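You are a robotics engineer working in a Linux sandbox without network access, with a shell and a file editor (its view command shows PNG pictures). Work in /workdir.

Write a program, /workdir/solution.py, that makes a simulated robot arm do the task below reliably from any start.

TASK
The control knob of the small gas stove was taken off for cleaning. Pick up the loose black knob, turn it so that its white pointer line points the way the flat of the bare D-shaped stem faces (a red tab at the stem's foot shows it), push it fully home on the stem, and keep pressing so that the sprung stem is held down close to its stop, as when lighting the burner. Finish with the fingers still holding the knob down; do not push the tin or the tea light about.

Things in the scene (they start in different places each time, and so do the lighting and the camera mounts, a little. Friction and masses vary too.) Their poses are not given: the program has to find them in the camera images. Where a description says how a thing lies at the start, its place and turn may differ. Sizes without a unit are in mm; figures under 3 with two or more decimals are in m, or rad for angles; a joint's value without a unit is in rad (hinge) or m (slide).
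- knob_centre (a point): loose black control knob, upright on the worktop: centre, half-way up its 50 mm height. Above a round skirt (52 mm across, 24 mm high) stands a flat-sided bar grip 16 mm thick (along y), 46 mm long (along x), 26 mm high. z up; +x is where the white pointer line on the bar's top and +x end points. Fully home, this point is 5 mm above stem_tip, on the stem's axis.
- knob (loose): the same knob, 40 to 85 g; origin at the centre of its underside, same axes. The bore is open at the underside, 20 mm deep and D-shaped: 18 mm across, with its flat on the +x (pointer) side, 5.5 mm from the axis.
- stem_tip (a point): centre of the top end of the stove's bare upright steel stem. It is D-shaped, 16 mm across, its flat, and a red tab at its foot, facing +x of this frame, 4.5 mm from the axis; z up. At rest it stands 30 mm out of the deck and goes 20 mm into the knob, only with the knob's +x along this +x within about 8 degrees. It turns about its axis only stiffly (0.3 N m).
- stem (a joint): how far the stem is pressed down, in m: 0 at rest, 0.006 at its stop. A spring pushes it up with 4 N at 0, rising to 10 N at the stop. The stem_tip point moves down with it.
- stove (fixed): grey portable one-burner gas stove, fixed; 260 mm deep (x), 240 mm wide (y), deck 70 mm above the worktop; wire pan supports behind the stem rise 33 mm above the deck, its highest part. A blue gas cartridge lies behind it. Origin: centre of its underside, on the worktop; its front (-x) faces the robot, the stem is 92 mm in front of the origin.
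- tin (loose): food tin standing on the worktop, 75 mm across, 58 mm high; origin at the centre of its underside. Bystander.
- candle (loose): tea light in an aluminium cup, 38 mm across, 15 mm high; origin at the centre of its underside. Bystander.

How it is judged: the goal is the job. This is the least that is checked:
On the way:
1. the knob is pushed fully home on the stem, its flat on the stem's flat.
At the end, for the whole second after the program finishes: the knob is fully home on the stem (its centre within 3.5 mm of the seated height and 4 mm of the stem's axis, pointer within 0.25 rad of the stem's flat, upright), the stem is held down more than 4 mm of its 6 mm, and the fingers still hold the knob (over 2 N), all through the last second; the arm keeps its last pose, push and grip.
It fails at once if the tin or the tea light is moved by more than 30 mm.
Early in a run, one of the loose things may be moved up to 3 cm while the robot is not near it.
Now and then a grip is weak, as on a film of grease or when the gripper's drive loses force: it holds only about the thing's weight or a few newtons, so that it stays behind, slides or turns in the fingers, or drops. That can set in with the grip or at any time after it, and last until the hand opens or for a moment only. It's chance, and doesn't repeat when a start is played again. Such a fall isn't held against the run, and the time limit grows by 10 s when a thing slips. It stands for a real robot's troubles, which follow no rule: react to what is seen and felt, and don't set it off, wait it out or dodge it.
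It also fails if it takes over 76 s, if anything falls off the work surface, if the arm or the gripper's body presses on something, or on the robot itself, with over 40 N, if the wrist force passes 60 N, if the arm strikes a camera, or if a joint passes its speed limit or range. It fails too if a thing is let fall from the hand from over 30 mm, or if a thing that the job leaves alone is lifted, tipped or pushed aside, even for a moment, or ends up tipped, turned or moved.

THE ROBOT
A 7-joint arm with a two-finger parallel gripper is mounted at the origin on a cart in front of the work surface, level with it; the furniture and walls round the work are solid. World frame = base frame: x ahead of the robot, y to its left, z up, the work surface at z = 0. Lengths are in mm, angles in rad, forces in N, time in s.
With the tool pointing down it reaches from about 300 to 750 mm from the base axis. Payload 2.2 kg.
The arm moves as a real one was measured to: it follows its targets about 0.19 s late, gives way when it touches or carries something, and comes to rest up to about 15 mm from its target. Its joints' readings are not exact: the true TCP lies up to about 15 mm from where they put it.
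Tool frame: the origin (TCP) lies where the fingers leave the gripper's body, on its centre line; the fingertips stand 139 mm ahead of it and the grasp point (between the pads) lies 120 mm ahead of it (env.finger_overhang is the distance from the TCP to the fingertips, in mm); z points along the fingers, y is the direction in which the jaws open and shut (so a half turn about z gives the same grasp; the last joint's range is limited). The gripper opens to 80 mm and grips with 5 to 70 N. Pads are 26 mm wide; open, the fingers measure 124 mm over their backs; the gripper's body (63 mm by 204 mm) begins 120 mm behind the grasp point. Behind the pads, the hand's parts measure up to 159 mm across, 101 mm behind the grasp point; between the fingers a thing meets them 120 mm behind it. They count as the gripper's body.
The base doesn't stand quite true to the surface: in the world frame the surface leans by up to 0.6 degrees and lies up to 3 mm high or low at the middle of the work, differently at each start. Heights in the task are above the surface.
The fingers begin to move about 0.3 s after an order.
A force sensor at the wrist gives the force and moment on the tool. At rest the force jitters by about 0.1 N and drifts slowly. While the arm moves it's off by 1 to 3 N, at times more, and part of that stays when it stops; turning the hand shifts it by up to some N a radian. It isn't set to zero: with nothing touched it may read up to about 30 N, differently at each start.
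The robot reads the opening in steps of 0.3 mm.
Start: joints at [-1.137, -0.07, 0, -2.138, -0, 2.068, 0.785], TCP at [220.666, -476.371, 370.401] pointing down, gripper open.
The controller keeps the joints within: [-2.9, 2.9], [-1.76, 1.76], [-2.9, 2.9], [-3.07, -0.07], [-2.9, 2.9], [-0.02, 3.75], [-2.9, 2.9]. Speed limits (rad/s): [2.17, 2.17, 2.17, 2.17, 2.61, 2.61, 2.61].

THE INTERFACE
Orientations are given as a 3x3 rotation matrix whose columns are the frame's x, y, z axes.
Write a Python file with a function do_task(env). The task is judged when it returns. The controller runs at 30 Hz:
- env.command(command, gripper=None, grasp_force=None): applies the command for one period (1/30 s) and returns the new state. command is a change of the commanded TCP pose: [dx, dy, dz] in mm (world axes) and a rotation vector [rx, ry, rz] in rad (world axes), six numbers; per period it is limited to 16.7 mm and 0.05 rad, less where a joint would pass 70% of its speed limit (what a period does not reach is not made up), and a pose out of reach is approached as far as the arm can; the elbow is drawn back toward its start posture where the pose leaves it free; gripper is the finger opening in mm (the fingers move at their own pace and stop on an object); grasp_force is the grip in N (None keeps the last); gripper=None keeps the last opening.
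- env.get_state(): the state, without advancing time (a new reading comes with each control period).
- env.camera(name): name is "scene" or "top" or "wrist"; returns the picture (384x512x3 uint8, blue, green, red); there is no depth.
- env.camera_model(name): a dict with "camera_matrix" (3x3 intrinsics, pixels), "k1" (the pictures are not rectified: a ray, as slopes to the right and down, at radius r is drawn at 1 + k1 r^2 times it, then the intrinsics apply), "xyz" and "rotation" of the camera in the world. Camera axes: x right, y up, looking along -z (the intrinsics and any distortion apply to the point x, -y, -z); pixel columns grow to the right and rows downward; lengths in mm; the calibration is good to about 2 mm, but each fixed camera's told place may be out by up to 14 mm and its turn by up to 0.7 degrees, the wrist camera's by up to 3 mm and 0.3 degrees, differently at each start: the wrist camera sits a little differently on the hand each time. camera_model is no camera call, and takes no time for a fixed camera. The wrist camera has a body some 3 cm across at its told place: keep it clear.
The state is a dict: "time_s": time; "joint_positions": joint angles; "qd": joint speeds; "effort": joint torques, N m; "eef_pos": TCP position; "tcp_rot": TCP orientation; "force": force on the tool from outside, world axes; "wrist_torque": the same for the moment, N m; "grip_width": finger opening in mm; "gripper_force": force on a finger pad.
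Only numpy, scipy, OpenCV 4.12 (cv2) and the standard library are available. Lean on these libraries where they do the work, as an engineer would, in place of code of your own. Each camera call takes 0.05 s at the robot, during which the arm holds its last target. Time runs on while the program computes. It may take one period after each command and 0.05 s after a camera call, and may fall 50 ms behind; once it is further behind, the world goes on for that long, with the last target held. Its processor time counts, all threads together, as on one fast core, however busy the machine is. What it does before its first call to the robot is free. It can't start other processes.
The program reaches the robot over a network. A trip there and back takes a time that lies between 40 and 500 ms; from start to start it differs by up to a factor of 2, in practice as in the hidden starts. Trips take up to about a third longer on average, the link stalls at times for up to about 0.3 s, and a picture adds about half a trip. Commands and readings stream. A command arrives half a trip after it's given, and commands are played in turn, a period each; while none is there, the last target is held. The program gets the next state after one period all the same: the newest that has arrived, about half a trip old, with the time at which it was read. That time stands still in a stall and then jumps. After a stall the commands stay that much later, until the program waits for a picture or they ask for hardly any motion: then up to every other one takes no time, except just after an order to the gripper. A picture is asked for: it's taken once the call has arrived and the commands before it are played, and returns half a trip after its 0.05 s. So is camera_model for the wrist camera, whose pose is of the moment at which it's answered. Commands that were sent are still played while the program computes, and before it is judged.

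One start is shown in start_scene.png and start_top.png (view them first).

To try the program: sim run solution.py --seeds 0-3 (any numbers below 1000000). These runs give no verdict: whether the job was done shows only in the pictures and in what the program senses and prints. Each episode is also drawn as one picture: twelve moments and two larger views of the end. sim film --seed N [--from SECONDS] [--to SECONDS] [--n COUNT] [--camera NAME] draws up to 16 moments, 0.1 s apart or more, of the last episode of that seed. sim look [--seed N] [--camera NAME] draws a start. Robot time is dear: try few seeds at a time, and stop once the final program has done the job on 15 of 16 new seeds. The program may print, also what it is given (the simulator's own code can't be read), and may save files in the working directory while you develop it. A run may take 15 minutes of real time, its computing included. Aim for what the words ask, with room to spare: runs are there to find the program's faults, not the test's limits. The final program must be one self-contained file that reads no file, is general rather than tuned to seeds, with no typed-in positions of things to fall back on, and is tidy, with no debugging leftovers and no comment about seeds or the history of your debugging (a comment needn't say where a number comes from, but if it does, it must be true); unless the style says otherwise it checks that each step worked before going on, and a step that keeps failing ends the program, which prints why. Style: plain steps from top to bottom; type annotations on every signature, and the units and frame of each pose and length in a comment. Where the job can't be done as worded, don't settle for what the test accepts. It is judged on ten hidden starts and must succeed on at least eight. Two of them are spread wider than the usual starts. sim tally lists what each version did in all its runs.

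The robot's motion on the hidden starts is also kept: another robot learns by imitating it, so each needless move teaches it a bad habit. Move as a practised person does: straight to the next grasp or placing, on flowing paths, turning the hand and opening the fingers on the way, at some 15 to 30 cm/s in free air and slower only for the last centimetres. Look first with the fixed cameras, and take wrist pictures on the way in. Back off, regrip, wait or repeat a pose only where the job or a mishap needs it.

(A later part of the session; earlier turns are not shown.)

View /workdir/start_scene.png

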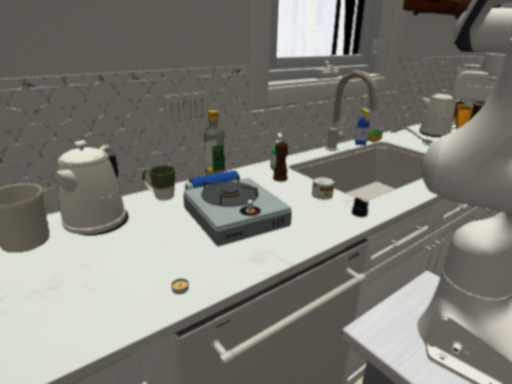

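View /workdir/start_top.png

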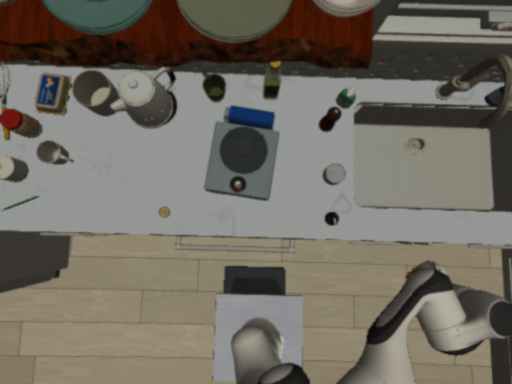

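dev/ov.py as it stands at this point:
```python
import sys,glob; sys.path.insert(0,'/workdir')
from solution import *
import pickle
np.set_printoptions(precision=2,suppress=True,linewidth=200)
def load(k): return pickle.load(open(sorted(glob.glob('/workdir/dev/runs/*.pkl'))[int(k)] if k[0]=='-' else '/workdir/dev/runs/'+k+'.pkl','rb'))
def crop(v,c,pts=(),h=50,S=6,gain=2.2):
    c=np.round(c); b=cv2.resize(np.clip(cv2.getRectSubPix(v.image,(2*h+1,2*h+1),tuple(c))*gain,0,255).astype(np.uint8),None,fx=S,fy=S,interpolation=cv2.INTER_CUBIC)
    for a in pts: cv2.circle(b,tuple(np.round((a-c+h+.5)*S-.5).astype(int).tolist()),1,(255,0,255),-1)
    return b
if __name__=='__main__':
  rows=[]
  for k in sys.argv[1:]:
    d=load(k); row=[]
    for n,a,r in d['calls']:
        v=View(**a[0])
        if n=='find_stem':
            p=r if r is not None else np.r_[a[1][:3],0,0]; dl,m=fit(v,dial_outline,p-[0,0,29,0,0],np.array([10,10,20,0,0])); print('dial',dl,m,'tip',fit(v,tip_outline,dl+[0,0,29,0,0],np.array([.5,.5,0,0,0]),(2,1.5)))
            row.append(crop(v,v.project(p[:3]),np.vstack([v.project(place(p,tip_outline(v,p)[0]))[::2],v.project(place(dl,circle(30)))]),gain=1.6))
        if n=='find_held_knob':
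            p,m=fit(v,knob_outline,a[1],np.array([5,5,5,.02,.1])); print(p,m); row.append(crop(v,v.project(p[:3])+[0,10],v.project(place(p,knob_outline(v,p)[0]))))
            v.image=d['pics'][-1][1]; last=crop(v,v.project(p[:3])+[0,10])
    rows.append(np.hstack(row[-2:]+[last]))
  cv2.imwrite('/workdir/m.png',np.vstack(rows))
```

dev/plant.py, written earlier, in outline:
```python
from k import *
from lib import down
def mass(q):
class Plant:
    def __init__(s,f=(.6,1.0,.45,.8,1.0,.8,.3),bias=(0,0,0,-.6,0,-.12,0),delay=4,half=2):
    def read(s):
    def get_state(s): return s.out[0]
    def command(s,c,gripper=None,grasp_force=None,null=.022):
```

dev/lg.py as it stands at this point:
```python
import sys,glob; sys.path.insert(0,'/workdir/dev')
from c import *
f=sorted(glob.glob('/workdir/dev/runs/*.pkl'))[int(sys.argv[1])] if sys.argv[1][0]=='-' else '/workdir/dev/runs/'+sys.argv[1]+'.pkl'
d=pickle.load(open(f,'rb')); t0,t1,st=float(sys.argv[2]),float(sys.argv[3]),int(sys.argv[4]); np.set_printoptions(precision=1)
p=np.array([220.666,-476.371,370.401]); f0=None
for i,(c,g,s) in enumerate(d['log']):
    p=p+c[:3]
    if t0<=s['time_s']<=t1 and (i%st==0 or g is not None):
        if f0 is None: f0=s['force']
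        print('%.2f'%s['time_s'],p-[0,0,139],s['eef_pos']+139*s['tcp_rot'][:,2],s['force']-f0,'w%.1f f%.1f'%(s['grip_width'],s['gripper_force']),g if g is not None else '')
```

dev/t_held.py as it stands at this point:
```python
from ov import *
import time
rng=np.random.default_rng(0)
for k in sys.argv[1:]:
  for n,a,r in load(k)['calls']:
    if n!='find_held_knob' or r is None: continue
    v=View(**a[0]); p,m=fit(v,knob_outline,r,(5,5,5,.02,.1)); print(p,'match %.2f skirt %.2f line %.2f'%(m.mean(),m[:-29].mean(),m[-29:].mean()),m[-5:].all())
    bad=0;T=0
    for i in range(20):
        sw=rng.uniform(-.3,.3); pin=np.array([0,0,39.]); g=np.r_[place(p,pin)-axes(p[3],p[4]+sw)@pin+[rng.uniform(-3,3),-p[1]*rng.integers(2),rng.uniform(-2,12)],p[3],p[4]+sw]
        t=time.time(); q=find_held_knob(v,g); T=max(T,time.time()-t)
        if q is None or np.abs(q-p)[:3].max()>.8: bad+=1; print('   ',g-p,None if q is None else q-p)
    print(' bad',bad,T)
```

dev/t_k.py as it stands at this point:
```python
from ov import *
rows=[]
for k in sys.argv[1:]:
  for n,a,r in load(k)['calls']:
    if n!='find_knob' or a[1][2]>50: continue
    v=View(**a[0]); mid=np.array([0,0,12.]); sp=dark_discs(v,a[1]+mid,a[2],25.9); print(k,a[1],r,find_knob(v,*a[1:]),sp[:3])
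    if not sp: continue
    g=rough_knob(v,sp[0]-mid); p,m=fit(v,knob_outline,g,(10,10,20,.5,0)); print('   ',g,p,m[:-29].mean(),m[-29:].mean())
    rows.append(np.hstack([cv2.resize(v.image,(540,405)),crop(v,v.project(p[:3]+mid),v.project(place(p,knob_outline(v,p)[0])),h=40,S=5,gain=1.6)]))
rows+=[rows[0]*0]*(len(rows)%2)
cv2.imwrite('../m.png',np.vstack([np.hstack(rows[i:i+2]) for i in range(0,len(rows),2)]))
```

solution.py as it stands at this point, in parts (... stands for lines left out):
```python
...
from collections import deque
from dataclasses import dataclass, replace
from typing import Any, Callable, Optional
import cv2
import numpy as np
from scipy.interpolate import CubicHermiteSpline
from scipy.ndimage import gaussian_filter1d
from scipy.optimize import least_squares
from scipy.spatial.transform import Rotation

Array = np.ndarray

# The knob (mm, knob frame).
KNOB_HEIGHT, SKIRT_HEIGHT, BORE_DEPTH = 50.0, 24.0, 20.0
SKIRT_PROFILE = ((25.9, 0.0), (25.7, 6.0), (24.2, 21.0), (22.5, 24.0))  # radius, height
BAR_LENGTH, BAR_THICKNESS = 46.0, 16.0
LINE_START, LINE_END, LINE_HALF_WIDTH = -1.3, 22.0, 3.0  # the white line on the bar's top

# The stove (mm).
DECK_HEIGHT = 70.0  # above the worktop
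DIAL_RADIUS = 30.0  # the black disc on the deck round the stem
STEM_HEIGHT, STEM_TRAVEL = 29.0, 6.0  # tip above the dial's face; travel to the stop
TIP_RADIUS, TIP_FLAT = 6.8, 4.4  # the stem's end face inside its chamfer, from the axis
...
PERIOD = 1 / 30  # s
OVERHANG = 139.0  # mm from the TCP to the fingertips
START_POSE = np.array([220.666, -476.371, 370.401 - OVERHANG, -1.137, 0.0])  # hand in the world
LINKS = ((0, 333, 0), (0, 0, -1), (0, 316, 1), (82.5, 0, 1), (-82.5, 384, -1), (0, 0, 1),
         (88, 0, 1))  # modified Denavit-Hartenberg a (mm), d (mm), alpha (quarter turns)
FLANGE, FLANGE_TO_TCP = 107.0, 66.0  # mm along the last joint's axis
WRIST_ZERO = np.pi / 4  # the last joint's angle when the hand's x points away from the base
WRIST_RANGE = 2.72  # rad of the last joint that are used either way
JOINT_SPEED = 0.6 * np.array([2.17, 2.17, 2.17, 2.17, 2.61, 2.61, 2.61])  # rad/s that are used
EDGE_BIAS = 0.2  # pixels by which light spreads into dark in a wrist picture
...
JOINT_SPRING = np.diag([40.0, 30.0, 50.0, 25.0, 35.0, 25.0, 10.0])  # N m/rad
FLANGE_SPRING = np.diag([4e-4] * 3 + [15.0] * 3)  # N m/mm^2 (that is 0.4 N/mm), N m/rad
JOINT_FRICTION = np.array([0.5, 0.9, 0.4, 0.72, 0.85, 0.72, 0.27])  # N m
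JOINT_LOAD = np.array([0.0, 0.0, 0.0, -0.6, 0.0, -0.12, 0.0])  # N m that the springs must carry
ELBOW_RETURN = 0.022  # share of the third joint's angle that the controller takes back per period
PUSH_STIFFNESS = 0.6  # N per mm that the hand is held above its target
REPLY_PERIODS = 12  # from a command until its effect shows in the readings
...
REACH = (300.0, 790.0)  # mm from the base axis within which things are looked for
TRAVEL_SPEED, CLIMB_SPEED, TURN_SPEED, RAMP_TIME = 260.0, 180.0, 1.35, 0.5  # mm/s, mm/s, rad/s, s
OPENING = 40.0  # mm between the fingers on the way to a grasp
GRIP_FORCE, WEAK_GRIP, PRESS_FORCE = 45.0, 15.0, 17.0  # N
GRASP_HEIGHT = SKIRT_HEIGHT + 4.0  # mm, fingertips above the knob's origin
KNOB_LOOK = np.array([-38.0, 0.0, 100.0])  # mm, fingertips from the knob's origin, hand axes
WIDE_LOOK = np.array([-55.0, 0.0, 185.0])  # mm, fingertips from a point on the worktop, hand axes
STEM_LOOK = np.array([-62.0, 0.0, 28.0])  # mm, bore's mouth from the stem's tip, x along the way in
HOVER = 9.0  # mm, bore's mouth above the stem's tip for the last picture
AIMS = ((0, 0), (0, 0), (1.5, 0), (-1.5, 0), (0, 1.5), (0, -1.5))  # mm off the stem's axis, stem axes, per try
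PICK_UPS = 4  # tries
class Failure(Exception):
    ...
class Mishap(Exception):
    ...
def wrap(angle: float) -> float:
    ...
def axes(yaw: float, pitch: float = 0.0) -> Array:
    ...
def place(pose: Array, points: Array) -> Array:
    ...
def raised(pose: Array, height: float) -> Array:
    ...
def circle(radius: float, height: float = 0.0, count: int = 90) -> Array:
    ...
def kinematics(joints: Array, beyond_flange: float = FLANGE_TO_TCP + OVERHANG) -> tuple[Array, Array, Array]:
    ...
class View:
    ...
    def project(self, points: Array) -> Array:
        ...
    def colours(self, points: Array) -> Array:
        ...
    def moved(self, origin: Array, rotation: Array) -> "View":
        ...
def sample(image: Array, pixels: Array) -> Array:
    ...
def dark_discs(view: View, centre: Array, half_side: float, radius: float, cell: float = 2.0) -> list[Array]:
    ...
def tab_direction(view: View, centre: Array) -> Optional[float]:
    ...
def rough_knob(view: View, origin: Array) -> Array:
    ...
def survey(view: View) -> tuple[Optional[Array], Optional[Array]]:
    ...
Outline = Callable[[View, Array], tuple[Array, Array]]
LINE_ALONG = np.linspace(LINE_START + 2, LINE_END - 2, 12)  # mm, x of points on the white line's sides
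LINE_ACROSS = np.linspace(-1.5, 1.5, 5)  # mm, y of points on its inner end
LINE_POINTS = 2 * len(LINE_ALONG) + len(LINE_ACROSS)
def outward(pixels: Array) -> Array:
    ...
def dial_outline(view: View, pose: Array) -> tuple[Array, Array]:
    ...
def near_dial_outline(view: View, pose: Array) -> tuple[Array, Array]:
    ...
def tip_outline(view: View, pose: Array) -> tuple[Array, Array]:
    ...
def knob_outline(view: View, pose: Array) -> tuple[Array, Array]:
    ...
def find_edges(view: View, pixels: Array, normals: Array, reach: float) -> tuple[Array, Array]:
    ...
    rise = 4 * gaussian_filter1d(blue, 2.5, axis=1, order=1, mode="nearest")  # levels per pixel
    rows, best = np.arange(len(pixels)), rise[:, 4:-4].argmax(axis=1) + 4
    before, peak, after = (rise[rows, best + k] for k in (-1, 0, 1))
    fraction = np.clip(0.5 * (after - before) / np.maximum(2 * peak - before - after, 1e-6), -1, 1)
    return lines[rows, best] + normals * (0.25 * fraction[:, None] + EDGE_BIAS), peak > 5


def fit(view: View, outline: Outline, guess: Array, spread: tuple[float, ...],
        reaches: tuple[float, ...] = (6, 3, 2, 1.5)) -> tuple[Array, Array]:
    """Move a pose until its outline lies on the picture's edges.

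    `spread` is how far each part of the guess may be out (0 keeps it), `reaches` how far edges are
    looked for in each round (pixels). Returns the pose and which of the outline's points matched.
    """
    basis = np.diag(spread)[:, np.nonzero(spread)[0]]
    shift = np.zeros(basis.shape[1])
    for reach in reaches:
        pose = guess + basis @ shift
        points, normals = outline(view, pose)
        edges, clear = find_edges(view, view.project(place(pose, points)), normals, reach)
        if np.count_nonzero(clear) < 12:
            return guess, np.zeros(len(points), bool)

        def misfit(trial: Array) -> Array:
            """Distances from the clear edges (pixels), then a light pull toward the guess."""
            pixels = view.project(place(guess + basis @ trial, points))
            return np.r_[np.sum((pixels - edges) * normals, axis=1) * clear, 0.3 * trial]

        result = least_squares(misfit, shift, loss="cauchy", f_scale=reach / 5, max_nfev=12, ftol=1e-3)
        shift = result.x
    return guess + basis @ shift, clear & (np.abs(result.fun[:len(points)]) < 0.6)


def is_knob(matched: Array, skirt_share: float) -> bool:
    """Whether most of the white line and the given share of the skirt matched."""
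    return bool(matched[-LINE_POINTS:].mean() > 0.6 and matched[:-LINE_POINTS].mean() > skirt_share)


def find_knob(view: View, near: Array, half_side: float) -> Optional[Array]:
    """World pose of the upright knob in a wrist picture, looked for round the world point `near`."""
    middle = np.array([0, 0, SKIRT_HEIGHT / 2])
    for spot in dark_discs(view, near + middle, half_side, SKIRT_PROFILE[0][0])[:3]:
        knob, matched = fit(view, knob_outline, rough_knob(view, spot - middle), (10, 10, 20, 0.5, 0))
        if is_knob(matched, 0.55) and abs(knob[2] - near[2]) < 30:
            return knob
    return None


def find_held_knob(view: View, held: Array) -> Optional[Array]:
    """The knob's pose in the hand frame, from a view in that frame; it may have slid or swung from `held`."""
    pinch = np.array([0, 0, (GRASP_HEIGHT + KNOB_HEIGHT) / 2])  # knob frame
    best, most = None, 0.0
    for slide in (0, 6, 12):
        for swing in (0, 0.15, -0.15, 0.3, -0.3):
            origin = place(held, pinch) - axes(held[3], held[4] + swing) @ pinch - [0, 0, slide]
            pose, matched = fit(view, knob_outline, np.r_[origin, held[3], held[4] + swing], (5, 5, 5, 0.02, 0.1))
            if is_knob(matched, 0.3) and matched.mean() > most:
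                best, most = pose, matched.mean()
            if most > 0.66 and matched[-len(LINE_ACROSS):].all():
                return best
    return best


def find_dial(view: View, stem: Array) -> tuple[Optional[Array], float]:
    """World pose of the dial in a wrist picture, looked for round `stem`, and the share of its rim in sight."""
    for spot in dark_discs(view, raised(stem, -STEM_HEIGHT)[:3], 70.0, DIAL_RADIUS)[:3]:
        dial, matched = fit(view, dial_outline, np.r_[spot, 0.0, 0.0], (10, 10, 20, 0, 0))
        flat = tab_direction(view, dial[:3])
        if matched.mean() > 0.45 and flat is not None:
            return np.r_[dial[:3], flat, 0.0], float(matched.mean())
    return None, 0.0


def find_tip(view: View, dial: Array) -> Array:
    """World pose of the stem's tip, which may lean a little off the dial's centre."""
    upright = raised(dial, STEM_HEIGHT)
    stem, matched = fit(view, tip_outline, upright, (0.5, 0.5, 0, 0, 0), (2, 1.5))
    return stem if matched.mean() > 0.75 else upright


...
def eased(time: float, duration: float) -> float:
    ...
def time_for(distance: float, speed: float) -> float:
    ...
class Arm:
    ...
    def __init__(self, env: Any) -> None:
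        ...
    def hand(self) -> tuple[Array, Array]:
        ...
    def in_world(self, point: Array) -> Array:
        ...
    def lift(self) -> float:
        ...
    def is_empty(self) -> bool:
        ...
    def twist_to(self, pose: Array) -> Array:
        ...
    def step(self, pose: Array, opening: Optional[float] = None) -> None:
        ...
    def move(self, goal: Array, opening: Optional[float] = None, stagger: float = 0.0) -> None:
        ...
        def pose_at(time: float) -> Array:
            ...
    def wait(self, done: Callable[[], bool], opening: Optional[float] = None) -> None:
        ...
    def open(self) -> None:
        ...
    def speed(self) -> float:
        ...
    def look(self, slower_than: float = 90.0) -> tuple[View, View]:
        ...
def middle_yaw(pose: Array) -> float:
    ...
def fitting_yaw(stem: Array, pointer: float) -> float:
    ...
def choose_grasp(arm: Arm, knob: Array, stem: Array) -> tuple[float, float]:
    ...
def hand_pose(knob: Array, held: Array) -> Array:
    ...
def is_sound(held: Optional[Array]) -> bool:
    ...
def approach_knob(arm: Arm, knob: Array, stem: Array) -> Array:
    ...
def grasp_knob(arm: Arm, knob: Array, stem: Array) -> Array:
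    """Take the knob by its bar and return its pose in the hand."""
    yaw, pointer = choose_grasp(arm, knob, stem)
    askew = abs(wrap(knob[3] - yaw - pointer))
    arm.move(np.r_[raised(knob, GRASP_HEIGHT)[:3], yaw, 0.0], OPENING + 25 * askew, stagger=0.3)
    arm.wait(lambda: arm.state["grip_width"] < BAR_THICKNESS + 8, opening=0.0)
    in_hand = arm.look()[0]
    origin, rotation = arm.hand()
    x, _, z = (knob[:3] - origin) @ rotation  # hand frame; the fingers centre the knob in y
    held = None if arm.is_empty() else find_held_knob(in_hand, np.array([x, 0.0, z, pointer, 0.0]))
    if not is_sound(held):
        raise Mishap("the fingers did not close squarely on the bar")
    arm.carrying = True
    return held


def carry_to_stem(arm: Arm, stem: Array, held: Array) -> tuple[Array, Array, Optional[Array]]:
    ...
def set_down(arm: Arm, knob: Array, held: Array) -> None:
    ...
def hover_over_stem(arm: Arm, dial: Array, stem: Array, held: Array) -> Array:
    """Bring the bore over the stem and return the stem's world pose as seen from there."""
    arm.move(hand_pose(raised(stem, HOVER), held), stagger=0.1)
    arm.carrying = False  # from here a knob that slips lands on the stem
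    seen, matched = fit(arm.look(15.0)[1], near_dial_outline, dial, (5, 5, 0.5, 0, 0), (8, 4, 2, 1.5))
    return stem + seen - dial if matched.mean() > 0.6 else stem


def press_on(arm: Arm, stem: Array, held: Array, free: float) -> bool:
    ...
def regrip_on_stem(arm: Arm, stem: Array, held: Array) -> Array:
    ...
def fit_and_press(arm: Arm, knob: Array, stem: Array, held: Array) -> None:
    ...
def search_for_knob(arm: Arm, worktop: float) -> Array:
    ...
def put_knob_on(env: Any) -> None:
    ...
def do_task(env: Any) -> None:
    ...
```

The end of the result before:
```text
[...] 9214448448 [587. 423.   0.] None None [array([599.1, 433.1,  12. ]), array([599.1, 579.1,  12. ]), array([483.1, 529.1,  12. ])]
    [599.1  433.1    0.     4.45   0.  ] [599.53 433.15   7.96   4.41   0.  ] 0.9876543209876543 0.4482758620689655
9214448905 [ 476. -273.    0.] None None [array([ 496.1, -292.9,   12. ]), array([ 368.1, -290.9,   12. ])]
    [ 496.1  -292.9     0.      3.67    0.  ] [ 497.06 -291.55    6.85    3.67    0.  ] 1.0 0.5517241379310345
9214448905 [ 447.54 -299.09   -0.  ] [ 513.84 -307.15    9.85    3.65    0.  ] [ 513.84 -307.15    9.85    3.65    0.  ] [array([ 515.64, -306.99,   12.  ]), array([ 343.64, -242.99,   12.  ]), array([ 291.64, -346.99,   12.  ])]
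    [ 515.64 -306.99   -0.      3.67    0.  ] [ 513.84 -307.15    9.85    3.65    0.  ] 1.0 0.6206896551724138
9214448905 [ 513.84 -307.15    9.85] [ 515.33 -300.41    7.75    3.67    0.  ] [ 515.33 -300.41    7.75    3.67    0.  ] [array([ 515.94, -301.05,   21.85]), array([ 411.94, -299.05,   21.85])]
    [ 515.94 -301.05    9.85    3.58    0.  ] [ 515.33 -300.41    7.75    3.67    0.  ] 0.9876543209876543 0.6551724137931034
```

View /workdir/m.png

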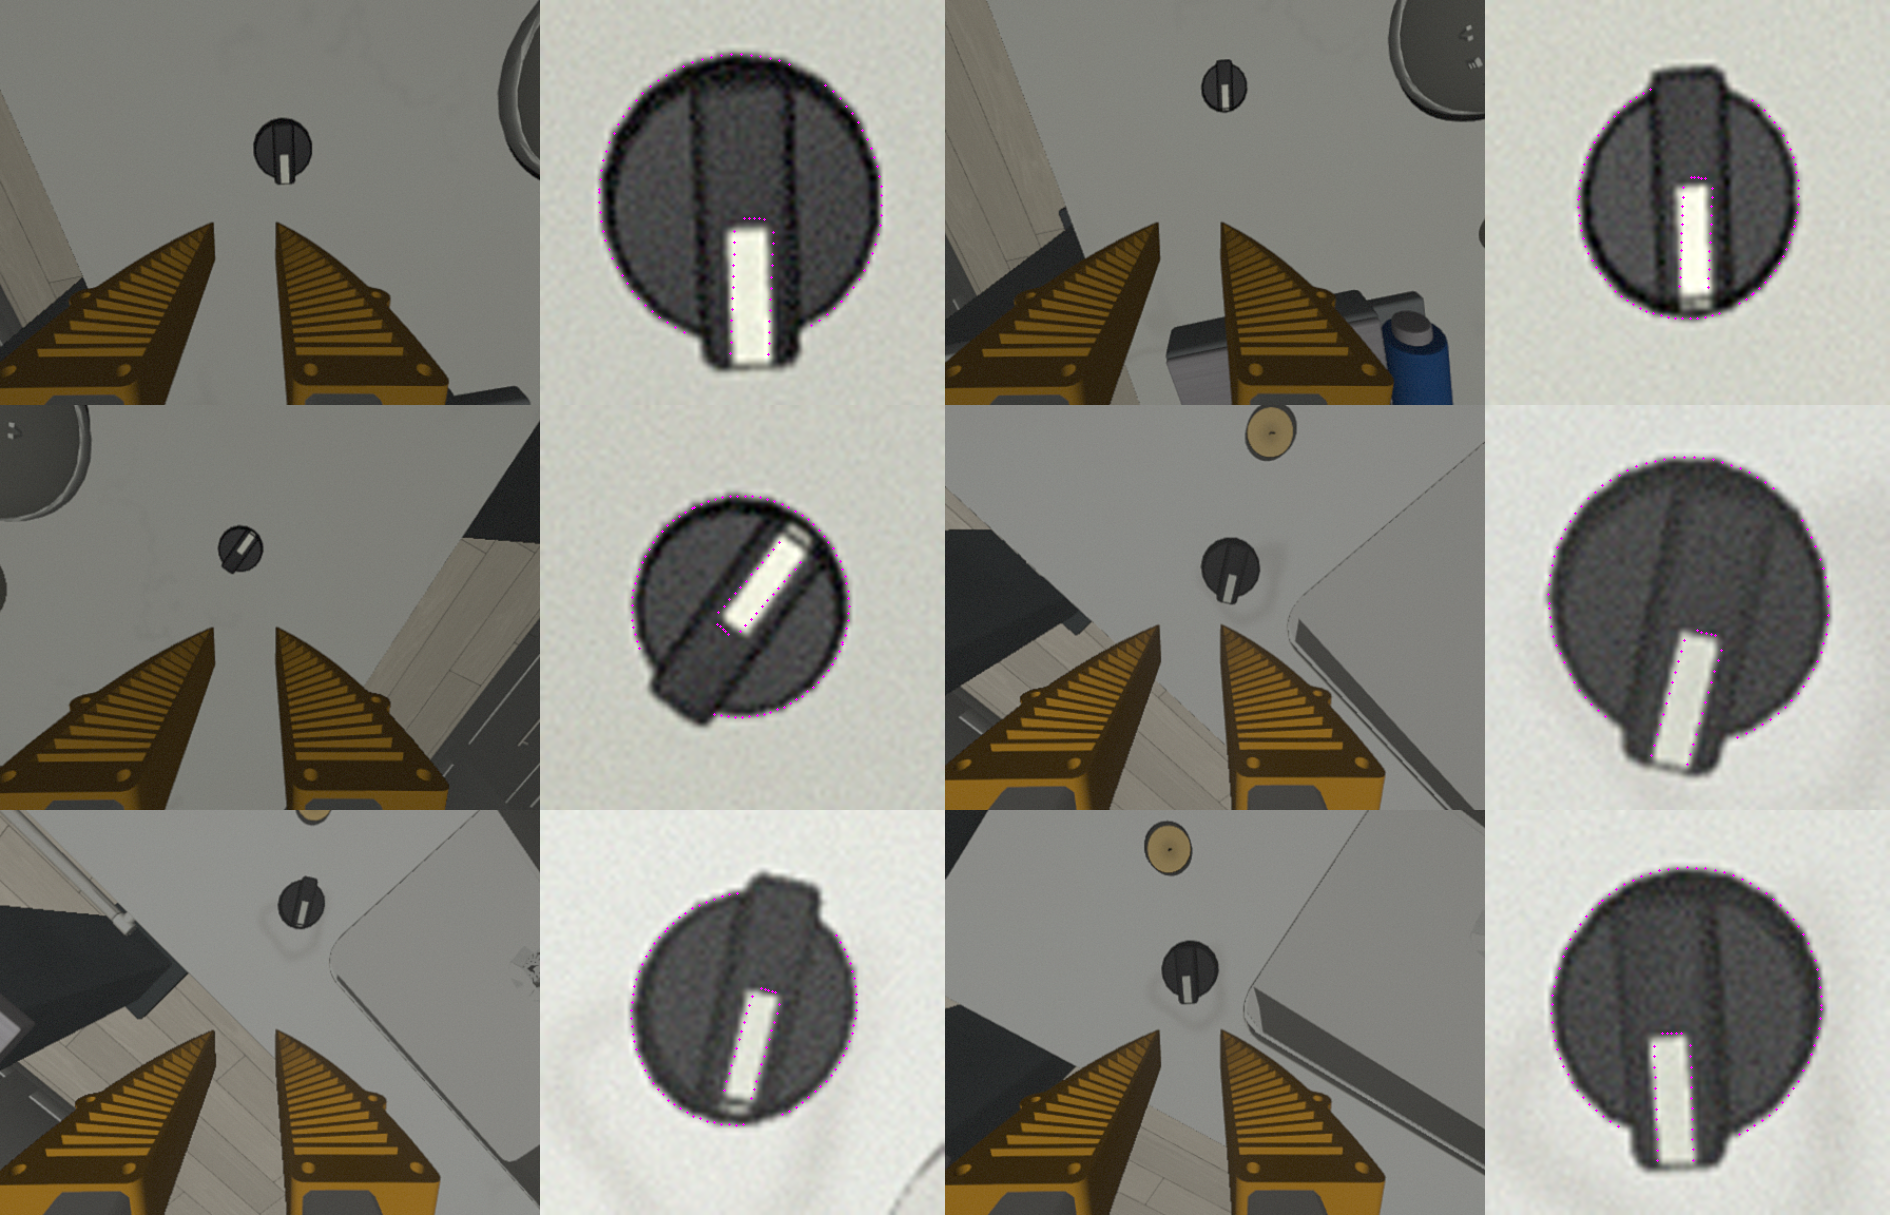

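```bash
cd /workdir; python3 - <<'E'
s=open('solution.py').read()
a=s.index("def fit(view");b=s.index("def is_knob")
s=s[:a]+'''def fit(view: View, outline: Outline, guess: Array, spread: tuple[float, ...],
        reaches: tuple[float, ...] = (6, 3, 2, 1.5)) -> tuple[Array, Array]:
    """Move a pose until its outline lies on the picture's edges.

    `spread` is how far each part of the guess may be out (0 keeps it) and, last, how far the body
    may roll about its own x. `reaches` is how far edges are looked for in each round (pixels).
    Returns the pose and which of the outline's points matched.
    """
    basis = np.diag(spread)[:, np.nonzero(spread)[0]]

    def drawn(shift: Array, points: Array) -> Array:
        """Pixels of the body's points when the guess is shifted by so many spreads."""
        change = basis @ shift
        return view.project(place(guess + change[:5], points + np.cross([change[5], 0, 0], points)))

    def misfit(shift: Array, points: Array, edges: Array, normals: Array) -> Array:
        """Distances from the edges (pixels), then a light pull toward the guess."""
        return np.r_[np.sum((drawn(shift, points) - edges) * normals, axis=1), 0.3 * shift]

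    best = np.zeros(basis.shape[1])
    for reach in reaches:
        points, normals = outline(view, guess + basis[:5] @ best)
        edges, clear = find_edges(view, drawn(best, points), normals, reach)
        if np.count_nonzero(clear) < 12:
            return guess, np.zeros(len(points), bool)
        best = least_squares(misfit, best, args=(points[clear], edges[clear], normals[clear]),
                             loss="cauchy", f_scale=reach / 5, max_nfev=12, ftol=1e-3).x
    return guess + basis[:5] @ best, clear & (np.abs(misfit(best, points, edges, normals)[:len(points)]) < 0.7)


'''+s[b:]
s=s.replace("(10, 10, 20, 0.5, 0))","(10, 10, 20, 0.5, 0.02, 0.02))").replace("(5, 5, 5, 0.02, 0.1))","(5, 5, 5, 0.02, 0.1, 0.005))").replace("(10, 10, 20, 0, 0))","(10, 10, 20, 0, 0, 0))").replace("(0.5, 0.5, 0, 0, 0)","(0.5, 0.5, 0, 0, 0, 0)").replace("(5, 5, 0.5, 0, 0)","(5, 5, 0.5, 0, 0, 0)")
s=s.replace('''abs(knob[2] - near[2]) < 30:
            return knob''','''abs(knob[2] - near[2]) < 30:
            return np.r_[knob[:4], 0.0]''')
open('solution.py','w').write(s)
E
cd dev; sed -i 's/(10,10,20,.5,0)/(10,10,20,.5,.02,.02)/; s/(5,5,5,.02,.1)/(5,5,5,.02,.1,.005)/' t_k.py t_held.py; cat > t_all.py <<'E'
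from ov import *
import solution as S
for f in sorted(glob.glob('runs/*.pkl'))[int(sys.argv[1]):]:
  k=f[5:-4]
  for n,a,r in load(k)['calls']:
    if n not in('find_knob','find_held_knob') or (n=='find_knob' and a[1][2]>50): continue
    v=View(**a[0]); q=getattr(S,n)(v,*a[1:])
    if q is None: print(k,n,None); continue
    sp=(10,10,20,.5,.02,.02) if n=='find_knob' else (5,5,5,.02,.1,.005)
    p,m=fit(v,knob_outline,q,sp); P,N=knob_outline(v,p); uv=v.project(place(p,P)); e,c=find_edges(v,uv,N,2.5); d=((e-uv)*N).sum(1)
    print(k,n[5:9],q,p[4].round(3),'skirt %.2f line %.2f'%(m[:-29].mean(),m[-29:].mean()),'line sides %.2f %.2f end %.2f'%(d[-29:-17].mean(),d[-17:-5].mean(),d[-5:].mean()))
E
python3 t_all.py 0; cd ..; sim film --seed 4 --from 2.5 --to 5.5 --n 16 --camera top
```

```bash
cd /workdir/dev; cat > fitf.py <<'E'
from plant import *
import glob
from multiprocessing import Pool
runs=[pickle.load(open(f,'rb')) for f in sorted(glob.glob('runs/*.pkl')) if any(k in f for k in('9214447863','9214448448','9214448905','9214446674','9213961071'))]
def sim(a):
    x,i=a; d=runs[i]; P=Plant(f=x[:7],bias=x[7:14],delay=5); at={p[4] for p in d['pics'] if p[0]=='wrist'}; out=[]; held=False
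    for j,(c,g,s) in enumerate(d['log']):
        if j in at: P.camera(0)
        if s['gripper_force']>20 and not held: held=True; P.bias=P.bias+[0,-.35,0,.28,0,.05,0]
        o=P.command(c,null=x[14])
        if held and s['eef_pos'][2]<275 and s['time_s']>8 and abs(s['eef_pos'][1])<200: break
        if np.abs(s['qd']).max()<.12 and j>30 and s['eef_pos'][2]>185:
            out.append(np.r_[(s['eef_pos']+165*s['tcp_rot'][:,2])-(o['eef_pos']+165*o['tcp_rot'][:,2]),100*Rot.from_matrix(s['tcp_rot']@o['tcp_rot'].T).as_rotvec()])
    return np.array(out)
if __name__=='__main__':
  x=np.array([.6,1,.45,.8,1,.8,.3, 0,0,0,-.6,0,-.12,0,.022]); x0=x.copy(); h=np.array([.06]*14+[.002])
  with Pool(4) as pool:
    for it in range(3):
        X=[x]+[x+h*e for e in np.eye(15)]; R=pool.map(sim,[(a,i) for a in X for i in range(len(runs))]); n=len(runs)
        R=[np.vstack(R[i*n:i*n+n]) for i in range(16)]; print(x.round(3),'mean',R[0].mean(0),'rms',R[0].std(0),flush=True)
        J=np.array([(r-R[0]).ravel() for r in R[1:]]).T; w=1/np.sqrt(1+R[0].ravel()**2)
        x=x+h*np.linalg.solve((J.T*w**2)@J+4*np.eye(15),-(J.T*w**2)@R[0].ravel()-4*(x-x0)/h)
    print(x.round(3))
E
time OMP_NUM_THREADS=1 python3 fitf.py
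```

```text
9213818064 knob [ 618.8  -192.46    8.29    3.23    0.  ] 0.035 skirt 1.00 line 1.00 line sides 0.42 -0.52 end 0.07
9213961071 knob [ 436.38 -131.82   11.85   -0.05    0.  ] 0.024 skirt 1.00 line 0.97 line sides -0.65 1.04 end 0.01
9213961071 find_held_knob None
9213962505 knob [ 618.67 -192.73    8.51    3.23    0.  ] 0.035 skirt 1.00 line 1.00 line sides 0.56 -0.62 end 0.06
9213962505 held [ -1.2   -0.13 -27.35   3.15   0.02] 0.018 skirt 0.62 line 1.00 line sides -0.07 0.08 end 0.01
9214203948 knob [ 436.33 -130.89    9.87   -0.06    0.  ] 0.024 skirt 1.00 line 1.00 line sides -0.60 0.91 end 0.06
9214203948 held [ -2.64   2.55 -27.33   0.     0.03] 0.036 skirt 0.69 line 1.00 line sides -0.14 0.19 end -0.01
9214203948 held [ -2.37   2.59 -27.11   0.01   0.03] 0.032 skirt 0.62 line 1.00 line sides 0.01 0.09 end -0.01
9214446674 knob [ 633.17 -260.6     2.72    2.56    0.  ] 0.044 skirt 1.00 line 1.00 line sides 0.03 -0.04 end 0.08
9214446674 held [ -1.63  -0.11 -29.24   3.14   0.04] 0.04 skirt 0.70 line 1.00 line sides 0.07 -0.11 end 0.00
9214446674 held [ -1.47  -0.13 -28.73   3.14   0.04] 0.038 skirt 0.63 line 1.00 line sides 0.03 -0.03 end 0.01
9214447863 knob [ 666.68 -274.6     3.34    2.92    0.  ] 0.042 skirt 1.00 line 1.00 line sides 0.46 -0.58 end 0.05
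9214447863 held [ -0.83  -0.06 -26.64   3.14   0.03] 0.025 skirt 0.63 line 1.00 line sides 0.27 -0.34 end 0.02
9214447863 held [ -0.79  -0.03 -30.17   3.13   0.03] 0.027 skirt 0.63 line 1.00 line sides 0.10 -0.01 end 0.01
9214448448 knob [598.77 434.03   7.51   4.5    0.  ] 0.038 skirt 1.00 line 1.00 line sides 1.75 -1.77 end 0.13
9214448448 knob [602.24 432.01  11.8    4.5    0.  ] 0.041 skirt 1.00 line 1.00 line sides 1.58 -1.49 end 0.01
9214448448 knob [599.75 433.13  11.11   4.5    0.  ] 0.047 skirt 1.00 line 1.00 line sides 1.58 -1.61 end 0.14
9214448905 knob [ 497.32 -291.66    7.01    3.72    0.  ] 0.017 skirt 1.00 line 1.00 line sides 1.33 -1.21 end 0.15
9214448905 knob [ 513.8  -307.21   12.35    3.73    0.  ] 0.022 skirt 1.00 line 1.00 line sides 1.26 -1.17 end 0.06
9214448905 knob [ 515.38 -300.58    6.55    3.72    0.  ] 0.014 skirt 0.99 line 1.00 line sides 1.32 -1.14 end 0.04
9214448905 held [  1.2    0.47 -25.86   3.15   0.  ] 0.004 skirt 0.62 line 1.00 line sides 0.35 -0.26 end -0.01
9214448905 held [  1.19   0.4  -25.69   3.15   0.  ] 0.004 skirt 0.60 line 1.00 line sides 0.33 -0.20 end 0.02
picture: /workdir/pics/part_2_4.png
```

```text
[ 0.6    1.     0.45   0.8    1.     0.8    0.3    0.     0.     0.    -0.6    0.    -0.12   0.     0.022] mean [ 0.2   -1.291 -0.088 -0.121  0.024  0.156] rms [1.113 2.774 1.861 0.184 0.176 0.744]
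[ 0.615  1.063  0.462  0.805  1.003  0.792  0.354  0.033  0.005  0.021 -0.579  0.081 -0.13   0.031  0.022] mean [ 0.254 -0.873 -0.126 -0.03   0.06  -0.042] rms [1.118 2.785 1.812 0.183 0.176 0.727]
[ 0.634  1.073  0.449  0.805  1.007  0.795  0.359  0.052  0.009  0.037 -0.578  0.106 -0.131  0.036  0.022] mean [ 0.284 -0.662 -0.144  0.004  0.059 -0.066] rms [1.128 2.801 1.805 0.187 0.177 0.729]
[ 0.644  1.075  0.437  0.805  1.009  0.797  0.359  0.06   0.01   0.045 -0.577  0.117 -0.131  0.038  0.022]

real	0m24.251s
user	1m32.984s
sys	0m0.090s
```

View /workdir/pics/part_2_4.png

```bash
cd /workdir; sed -i 's/= -1.3, 22.0, 3.0/= 0.2, 22.0, 3.0/; s/^JOINT_FRICTION = .*/JOINT_FRICTION = np.array([0.6, 0.9, 0.4, 0.72, 0.9, 0.72, 0.3])  # N m/; s/^JOINT_LOAD = np.array(.*)/JOINT_LOAD = np.array([0.06, 0.0, 0.04, -0.58, 0.12, -0.13, 0.04])/' solution.py; cd dev; python3 t_all.py 0 | cut -c1-100; python3 lg.py 9214448905 2.4 5.6 4;  python3 lg.py 9214447863 5.4 14 3; cd ..; sim film --seed 4 --from 2.5 --to 5.5 --n 16 --camera wrist
```

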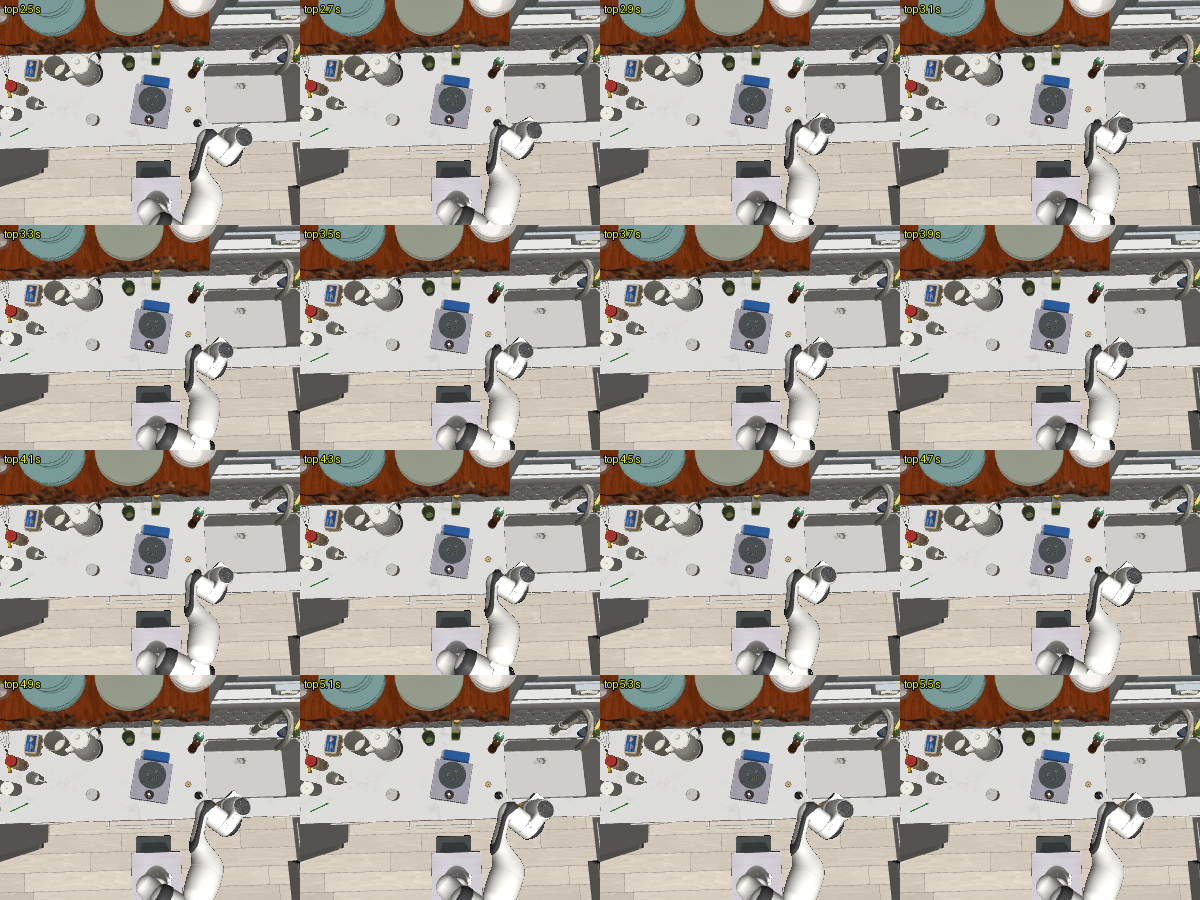

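```text
9213818064 knob [ 618.79 -192.4     9.86    3.23    0.  ] -0.001 skirt 1.00 line 1.00 line sides 0.4
9213961071 knob [ 436.5  -131.86   10.08   -0.05    0.  ] -0.01 skirt 1.00 line 1.00 line sides -0.6
9213961071 find_held_knob None
9213962505 knob [ 618.66 -192.67   10.      3.23    0.  ] -0.0 skirt 1.00 line 1.00 line sides 0.59 
9213962505 held [ -1.35  -0.13 -27.22   3.15  -0.02] -0.016 skirt 0.63 line 1.00 line sides -0.08 0.
9214203948 knob [ 436.66 -130.9     8.64   -0.05    0.  ] -0.014 skirt 1.00 line 1.00 line sides -0.
9214203948 held [ -2.43   2.53 -27.01   0.     0.  ] 0.003 skirt 0.62 line 1.00 line sides -0.12 0.1
9214203948 held [ -2.2    2.57 -27.08   0.    -0.  ] -0.001 skirt 0.60 line 1.00 line sides -0.02 0.
9214446674 knob [ 633.06 -260.57    4.26    2.56    0.  ] 0.01 skirt 1.00 line 1.00 line sides 0.02 
9214446674 held [ -1.79  -0.11 -29.02   3.14   0.  ] 0.005 skirt 0.67 line 1.00 line sides 0.04 -0.0
9214446674 held [ -1.57  -0.15 -28.21   3.14   0.  ] 0.001 skirt 0.62 line 1.00 line sides 0.02 0.05
9214447863 knob [ 666.6  -274.63    4.71    2.93    0.  ] 0.007 skirt 1.00 line 1.00 line sides 0.54
9214447863 held [ -0.87  -0.08 -25.81   3.14  -0.01] -0.011 skirt 0.63 line 1.00 line sides 0.21 -0.
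9214447863 held [ -0.93  -0.04 -29.93   3.14  -0.01] -0.008 skirt 0.63 line 1.00 line sides 0.12 0.0
9214448448 knob [598.68 433.97   9.16   4.5    0.  ] 0.003 skirt 1.00 line 1.00 line sides 1.88 -1.8
9214448448 knob [602.26 431.85   9.88   4.5    0.  ] 0.006 skirt 1.00 line 1.00 line sides 1.51 -1.4
9214448448 knob [599.78 433.08   9.17   4.49   0.  ] 0.013 skirt 1.00 line 1.00 line sides 1.50 -1.5
9214448905 knob [ 497.19 -291.6     8.2     3.72    0.  ] -0.017 skirt 1.00 line 1.00 line sides 1.4
9214448905 knob [ 513.78 -307.33   11.2     3.72    0.  ] -0.01 skirt 1.00 line 1.00 line sides 1.17
9214448905 knob [ 515.37 -300.67    7.69    3.72    0.  ] -0.019 skirt 1.00 line 1.00 line sides 1.2
9214448905 held [  1.08   0.47 -25.64   3.15  -0.03] -0.03 skirt 0.62 line 1.00 line sides 0.30 -0.1
9214448905 held [  1.07   0.4  -25.52   3.15  -0.03] -0.029 skirt 0.61 line 1.00 line sides 0.28 -0.
2.43 [ 447.7 -300.3  103.6] [ 387.3 -348.3  196.3] [0. 0. 0.] w40.0 f0.0 
2.57 [ 448.7 -299.5   95.9] [ 409.  -331.   170.1] [-0.1  0.8 -1.6] w40.0 f0.0 
2.67 [ 447.9 -300.1   94.8] [ 426.2 -316.7  149.2] [2.  1.2 1.2] w40.0 f0.0 
2.85 [ 447.6 -300.3   95. ] [ 445.2 -299.6  119.2] [ 2.4  2.3 -1.1] w40.0 f0.0 
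2.98 [ 448.  -300.5   95.3] [ 448.9 -295.7  104. ] [ 1.9  3.5 -1.6] w40.0 f0.0 
3.55 [ 448.5 -300.4   95.6] [ 447.6 -299.    96.1] [ 1.9  1.5 -0.3] w40.0 f0.0 40.0
3.58 [ 448.6 -300.3   95.9] [ 447.7 -298.9   96.1] [2.  1.7 0. ] w40.0 f0.0 40.0
3.72 [ 447.  -297.9  103.8] [ 447.8 -298.6   96.1] [ 1.9  1.6 -0.2] w40.0 f0.0 
3.85 [ 446.9 -297.4  117.1] [ 447.8 -298.7   96.1] [ 1.8  1.6 -0.2] w40.0 f0.0 
3.97 [ 444.9 -299.3  137.2] [ 447.8 -298.9   96.1] [ 1.7  1.5 -0.5] w40.0 f0.0 
3.97 [ 433.7 -310.2  160.2] [ 447.8 -298.9   96.1] [ 1.7  1.5 -0.5] w40.0 f0.0 
4.20 [ 415.1 -323.2  177.4] [ 449.4 -300.2  100.9] [ 1.7  0.9 -1.4] w40.0 f0.0 
4.38 [ 403.1 -332.3  185.8] [ 450.6 -301.   114.8] [ 1.6  1.3 -0.2] w40.0 f0.0 
4.52 [ 400.8 -334.1  187.2] [ 449.4 -301.2  124.4] [ 1.9  2.7 -1.5] w40.0 f0.0 
4.62 [ 401.1 -333.6  187. ] [ 445.  -305.3  137.8] [ 2.8  2.4 -1.2] w40.0 f0.0 
4.76 [ 401.6 -332.7  186.8] [ 433.5 -317.4  159.4] [2.8 0.3 0.9] w40.0 f0.0 
4.90 [ 402.2 -331.8  186.4] [ 416.4 -332.3  178.7] [1.7 1.4 0.4] w40.0 f0.0 
5.93 [ 669.4 -274.7   30.9] [ 667.7 -274.5   33.6] [0. 0. 0.] w13.9 f45.0 
6.03 [ 666.2 -273.5   36.6] [ 667.7 -274.5   33.6] [ 0.1  0.2 -0.1] w13.9 f45.0 
6.13 [ 664.4 -272.8   45.7] [ 667.7 -274.6   33.6] [ 0.1  0.1 -0.1] w13.9 f45.0 
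6.21 [ 664.1 -272.7   58.7] [ 667.7 -274.5   33.6] [ 0.1  0.1 -0. ] w13.9 f45.0 
6.32 [ 664.  -272.7   75.5] [ 667.7 -274.6   33.7] [ 0.3 -0.  -0.5] w13.9 f45.0 
6.43 [ 661.8 -270.6   93.2] [ 667.8 -274.6   33.8] [ 0.8 -0.2 -2.2] w13.9 f45.0 
6.54 [ 657.4 -262.8  110.8] [ 667.4 -274.7   36.2] [ 1.5 -0.4 -3. ] w13.9 f45.0 
6.63 [ 652.5 -248.2  128.5] [ 666.9 -274.8   43.1] [-0.2 -0.9 -3.5] w13.9 f45.0 
6.70 [ 646.6 -228.2  143.2] [ 666.9 -274.9   51.6] [ 1.4  0.7 -4.3] w13.9 f45.0 
6.83 [ 639.4 -204.8  153. ] [ 667.  -274.7   73.4] [ 2.9 -0.2 -1.7] w13.9 f45.0 
6.91 [ 631.  -180.9  157.9] [ 666.4 -272.5   89.8] [-0.3 -0.5 -0.7] w13.9 f45.0 
7.04 [ 622.2 -157.2  159. ] [ 665.7 -262.   116.4] [ 1.   0.2 -1.7] w13.9 f45.0 
7.13 [ 613.3 -133.5  158.8] [ 665.3 -248.5  132.4] [ 3.5 -1.3 -1. ] w13.9 f45.0 
7.19 [ 604.5 -109.3  158.6] [ 663.5 -236.9  140.8] [ 2.1 -1.1 -1.5] w13.9 f45.0 
7.34 [595.7 -85.1 158.5] [ 652.5 -198.7  155.3] [-1.   0.1 -1.4] w14.9 f13.9 
7.43 [586.9 -60.8 158.4] [ 643.7 -173.8  159.1] [ 0.7 -1.2 -0.7] w13.2 f45.4 
7.53 [578.1 -36.6 158.4] [ 633.6 -147.6  159.5] [ 1.3 -0.1 -1.3] w12.9 f45.0 
7.59 [569.4 -12.3 158.3] [ 627.7 -132.8  158.8] [ 1.8 -0.7 -0.4] w12.9 f45.0 
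7.72 [560.6  12.1 158.3] [ 614.  -100.1  156.7] [ 0.3 -1.2 -4.1] w12.9 f45.0 
7.83 [551.9  36.9 158.4] [603.1 -73.8 155.7] [-0.5 -2.9 -2.5] w12.9 f45.0 
7.92 [543.2  62.  158.4] [594.1 -51.5 155.5] [-0.2 -0.6 -1.1] w12.9 f45.0 
8.01 [535.6  83.7 158.4] [585.8 -31.3 155.7] [ 0.3  0.3 -0.5] w12.9 f45.0 
8.13 [530.1  98.6 158.4] [573.6  -0.9 156.1] [ 0.8  0.2 -1.2] w12.9 f45.0 
8.23 [527.3 105.9 158.4] [564.2  23.3 156.3] [ 0.7 -0.  -1.8] w12.9 f45.0 
8.34 [526.5 107.5 158.4] [554.1  50.4 156.4] [ 0.6  0.7 -1.4] w12.9 f45.0 
8.39 [526.4 106.5 158.3] [549.5  62.8 156.4] [ 1.9  0.6 -3.4] w12.9 f45.0 
8.54 [526.4 106.  158.3] [537.1  93.1 156.8] [ 1.7  1.7 -2.5] w12.9 f45.0 
8.61 [526.4 105.7 158.3] [533.1 101.5 157. ] [ 0.6  1.1 -3.5] w12.9 f45.0 
9.17 [527.4 106.1 158.3] [528.6 102.6 157. ] [ 0.7 -0.1 -2.2] w12.9 f45.0 
9.27 [535.5 110.6 157.2] [528.5 103.  157. ] [ 0.7  0.1 -2.3] w12.9 f45.0 
9.37 [544.  119.4 157.2] [528.5 103.4 157. ] [ 0.7  0.3 -2.2] w12.9 f45.0 
9.47 [553.7 132.3 157.2] [528.4 103.5 157. ] [ 0.6  0.2 -2.1] w12.9 f45.0 
9.57 [561.1 142.  155.1] [528.4 103.6 157. ] [ 0.8 -0.4 -2.2] w12.9 f45.0 
9.62 [566.2 145.6 147.6] [528.5 104.  157. ] [ 0.2 -0.6 -2.6] w12.9 f45.0 
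9.77 [567.  145.2 143.3] [533.7 112.  158.8] [ 0.3 -1.5 -2.7] w12.9 f45.0 
9.86 [567.2 145.2 142.9] [539.7 122.1 160.1] [ 0.7 -0.3 -2.5] w12.9 f45.0 
9.95 [567.2 145.2 142.9] [546.2 132.8 160.3] [ 0.7 -0.2 -1.9] w12.9 f45.0 
10.06 [567.2 145.4 142.9] [552.5 141.7 157.6] [ 1.2  0.7 -0.3] w12.9 f45.0 
10.17 [567.1 145.8 143. ] [555.4 144.8 151.6] [ 1.1  0.2 -1.8] w12.9 f45.0 
10.28 [566.8 146.3 143. ] [557.2 144.2 145.7] [ 0.9 -0.3 -2.8] w12.9 f45.0 
10.33 [566.5 146.9 143.2] [557.7 143.5 143.8] [ 1.1 -0.2 -2.9] w12.9 f45.0 
10.47 [566.1 147.1 143.5] [558.7 142.2 142.8] [ 0.4 -0.2 -2.4] w12.9 f45.0 
11.04 [564.6 147.2 143.1] [559.7 143.1 143.6] [ 0.8  0.1 -2.1] w12.9 f45.0 
11.10 [560.  148.  142.1] [559.7 143.1 143.6] [ 0.7  0.  -2.1] w12.9 f45.0 
11.25 [558.4 148.2 141. ] [559.7 143.1 143.6] [ 0.6  0.1 -2.3] w12.9 f45.0 
11.32 [558.8 148.3 139.3] [559.7 143.1 143.6] [ 0.7  0.  -2. ] w12.9 f45.0 
11.45 [559.6 148.5 137.4] [559.6 143.6 143.6] [ 0.8 -0.2 -2. ] w12.9 f45.0 
11.52 [559.5 148.9 136.3] [559.4 144.2 143.5] [ 0.9 -0.2 -2.3] w12.9 f45.0 
11.64 [559.3 149.  135.6] [558.7 145.5 142.7] [ 0.6  0.3 -2.4] w12.9 f45.0 
11.72 [559.4 148.6 134.9] [558.3 145.9 142. ] [ 0.9  0.3 -1.9] w12.9 f45.0 
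11.82 [559.6 148.2 133.3] [557.8 145.9 140.9] [ 0.8 -0.3 -1.8] w12.9 f45.0 
11.92 [559.8 148.  131.4] [557.5 145.8 140.2] [ 0.8  0.1 -1.8] w12.9 f45.0 
12.04 [559.9 147.9 129.2] [557.2 145.8 139.4] [ 0.8 -0.  -2. ] w12.9 f45.0 
12.15 [560.1 147.8 127.1] [557.  145.8 138.9] [ 1.   0.3 -2.1] w12.9 f45.0 
12.22 [560.3 147.7 124.9] [557.  145.7 138.3] [ 1.3 -0.3 -2. ] w12.9 f45.0 
12.34 [560.5 147.5 122.7] [557.1 145.4 136.8] [ 1.  -0.  -1.8] w12.9 f45.0 
12.43 [560.5 147.5 120.5] [557.3 145.3 135. ] [ 0.7  0.1 -1.9] w12.9 f45.0 
12.54 [560.5 147.5 118.3] [557.3 145.3 132.5] [ 0.7 -0.2 -2.3] w12.9 f45.0 
12.64 [560.5 147.4 116.1] [557.5 145.3 130.1] [ 0.3 -0.2 -1.6] w12.9 f45.0 
12.73 [560.5 147.4 112.8] [557.7 145.3 128. ] [ 1.2 -0.1 -1.8] w12.9 f45.0 
12.84 [560.5 147.4 108.7] [557.8 145.3 125.6] [ 0.9  0.8 -1.8] w12.9 f45.0 
12.94 [560.4 147.4 104.4] [557.9 145.2 123.4] [ 0.6  0.  -1.7] w12.9 f45.0 
13.04 [560.4 147.4  99.9] [557.9 145.3 121.2] [ 0.6  0.2 -1.8] w12.9 f45.0 
13.13 [560.4 147.4  95.4] [558.  145.3 119. ] [ 0.7  0.3 -1.7] w12.9 f45.0 
13.22 [560.4 147.3  91. ] [558.  145.3 117.2] [-0.5 -0.3  1.9] w12.9 f45.0 
13.32 [560.4 147.3  86.5] [558.  145.4 116.6] [-0.6 -0.   2.9] w12.9 f45.0 
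13.44 [560.4 147.3  82.4] [558.  145.4 115.1] [-1.  -0.3  4.2] w12.9 f45.0 
13.53 [560.4 147.3  79.7] [558.  145.4 113.4] [-1.4 -0.   6. ] w12.9 f45.0 
13.64 [560.3 147.3  78.3] [558.1 145.4 111.5] [-2.8 -0.9 13.5] w12.9 f45.0 
13.73 [560.3 147.3  77.7] [558.2 145.5 111.5] [-3.  -0.7 12.5] w12.9 f45.0 
13.82 [560.3 147.3  77.5] [558.2 145.4 111.4] [-3.6 -1.  14.7] w12.9 f45.0 
13.92 [560.3 147.3  77.5] [558.3 145.5 111.3] [-4.  -1.1 16.3] w12.9 f45.0 
picture: /workdir/pics/part_3_4.png
```

View /workdir/pics/part_3_4.png

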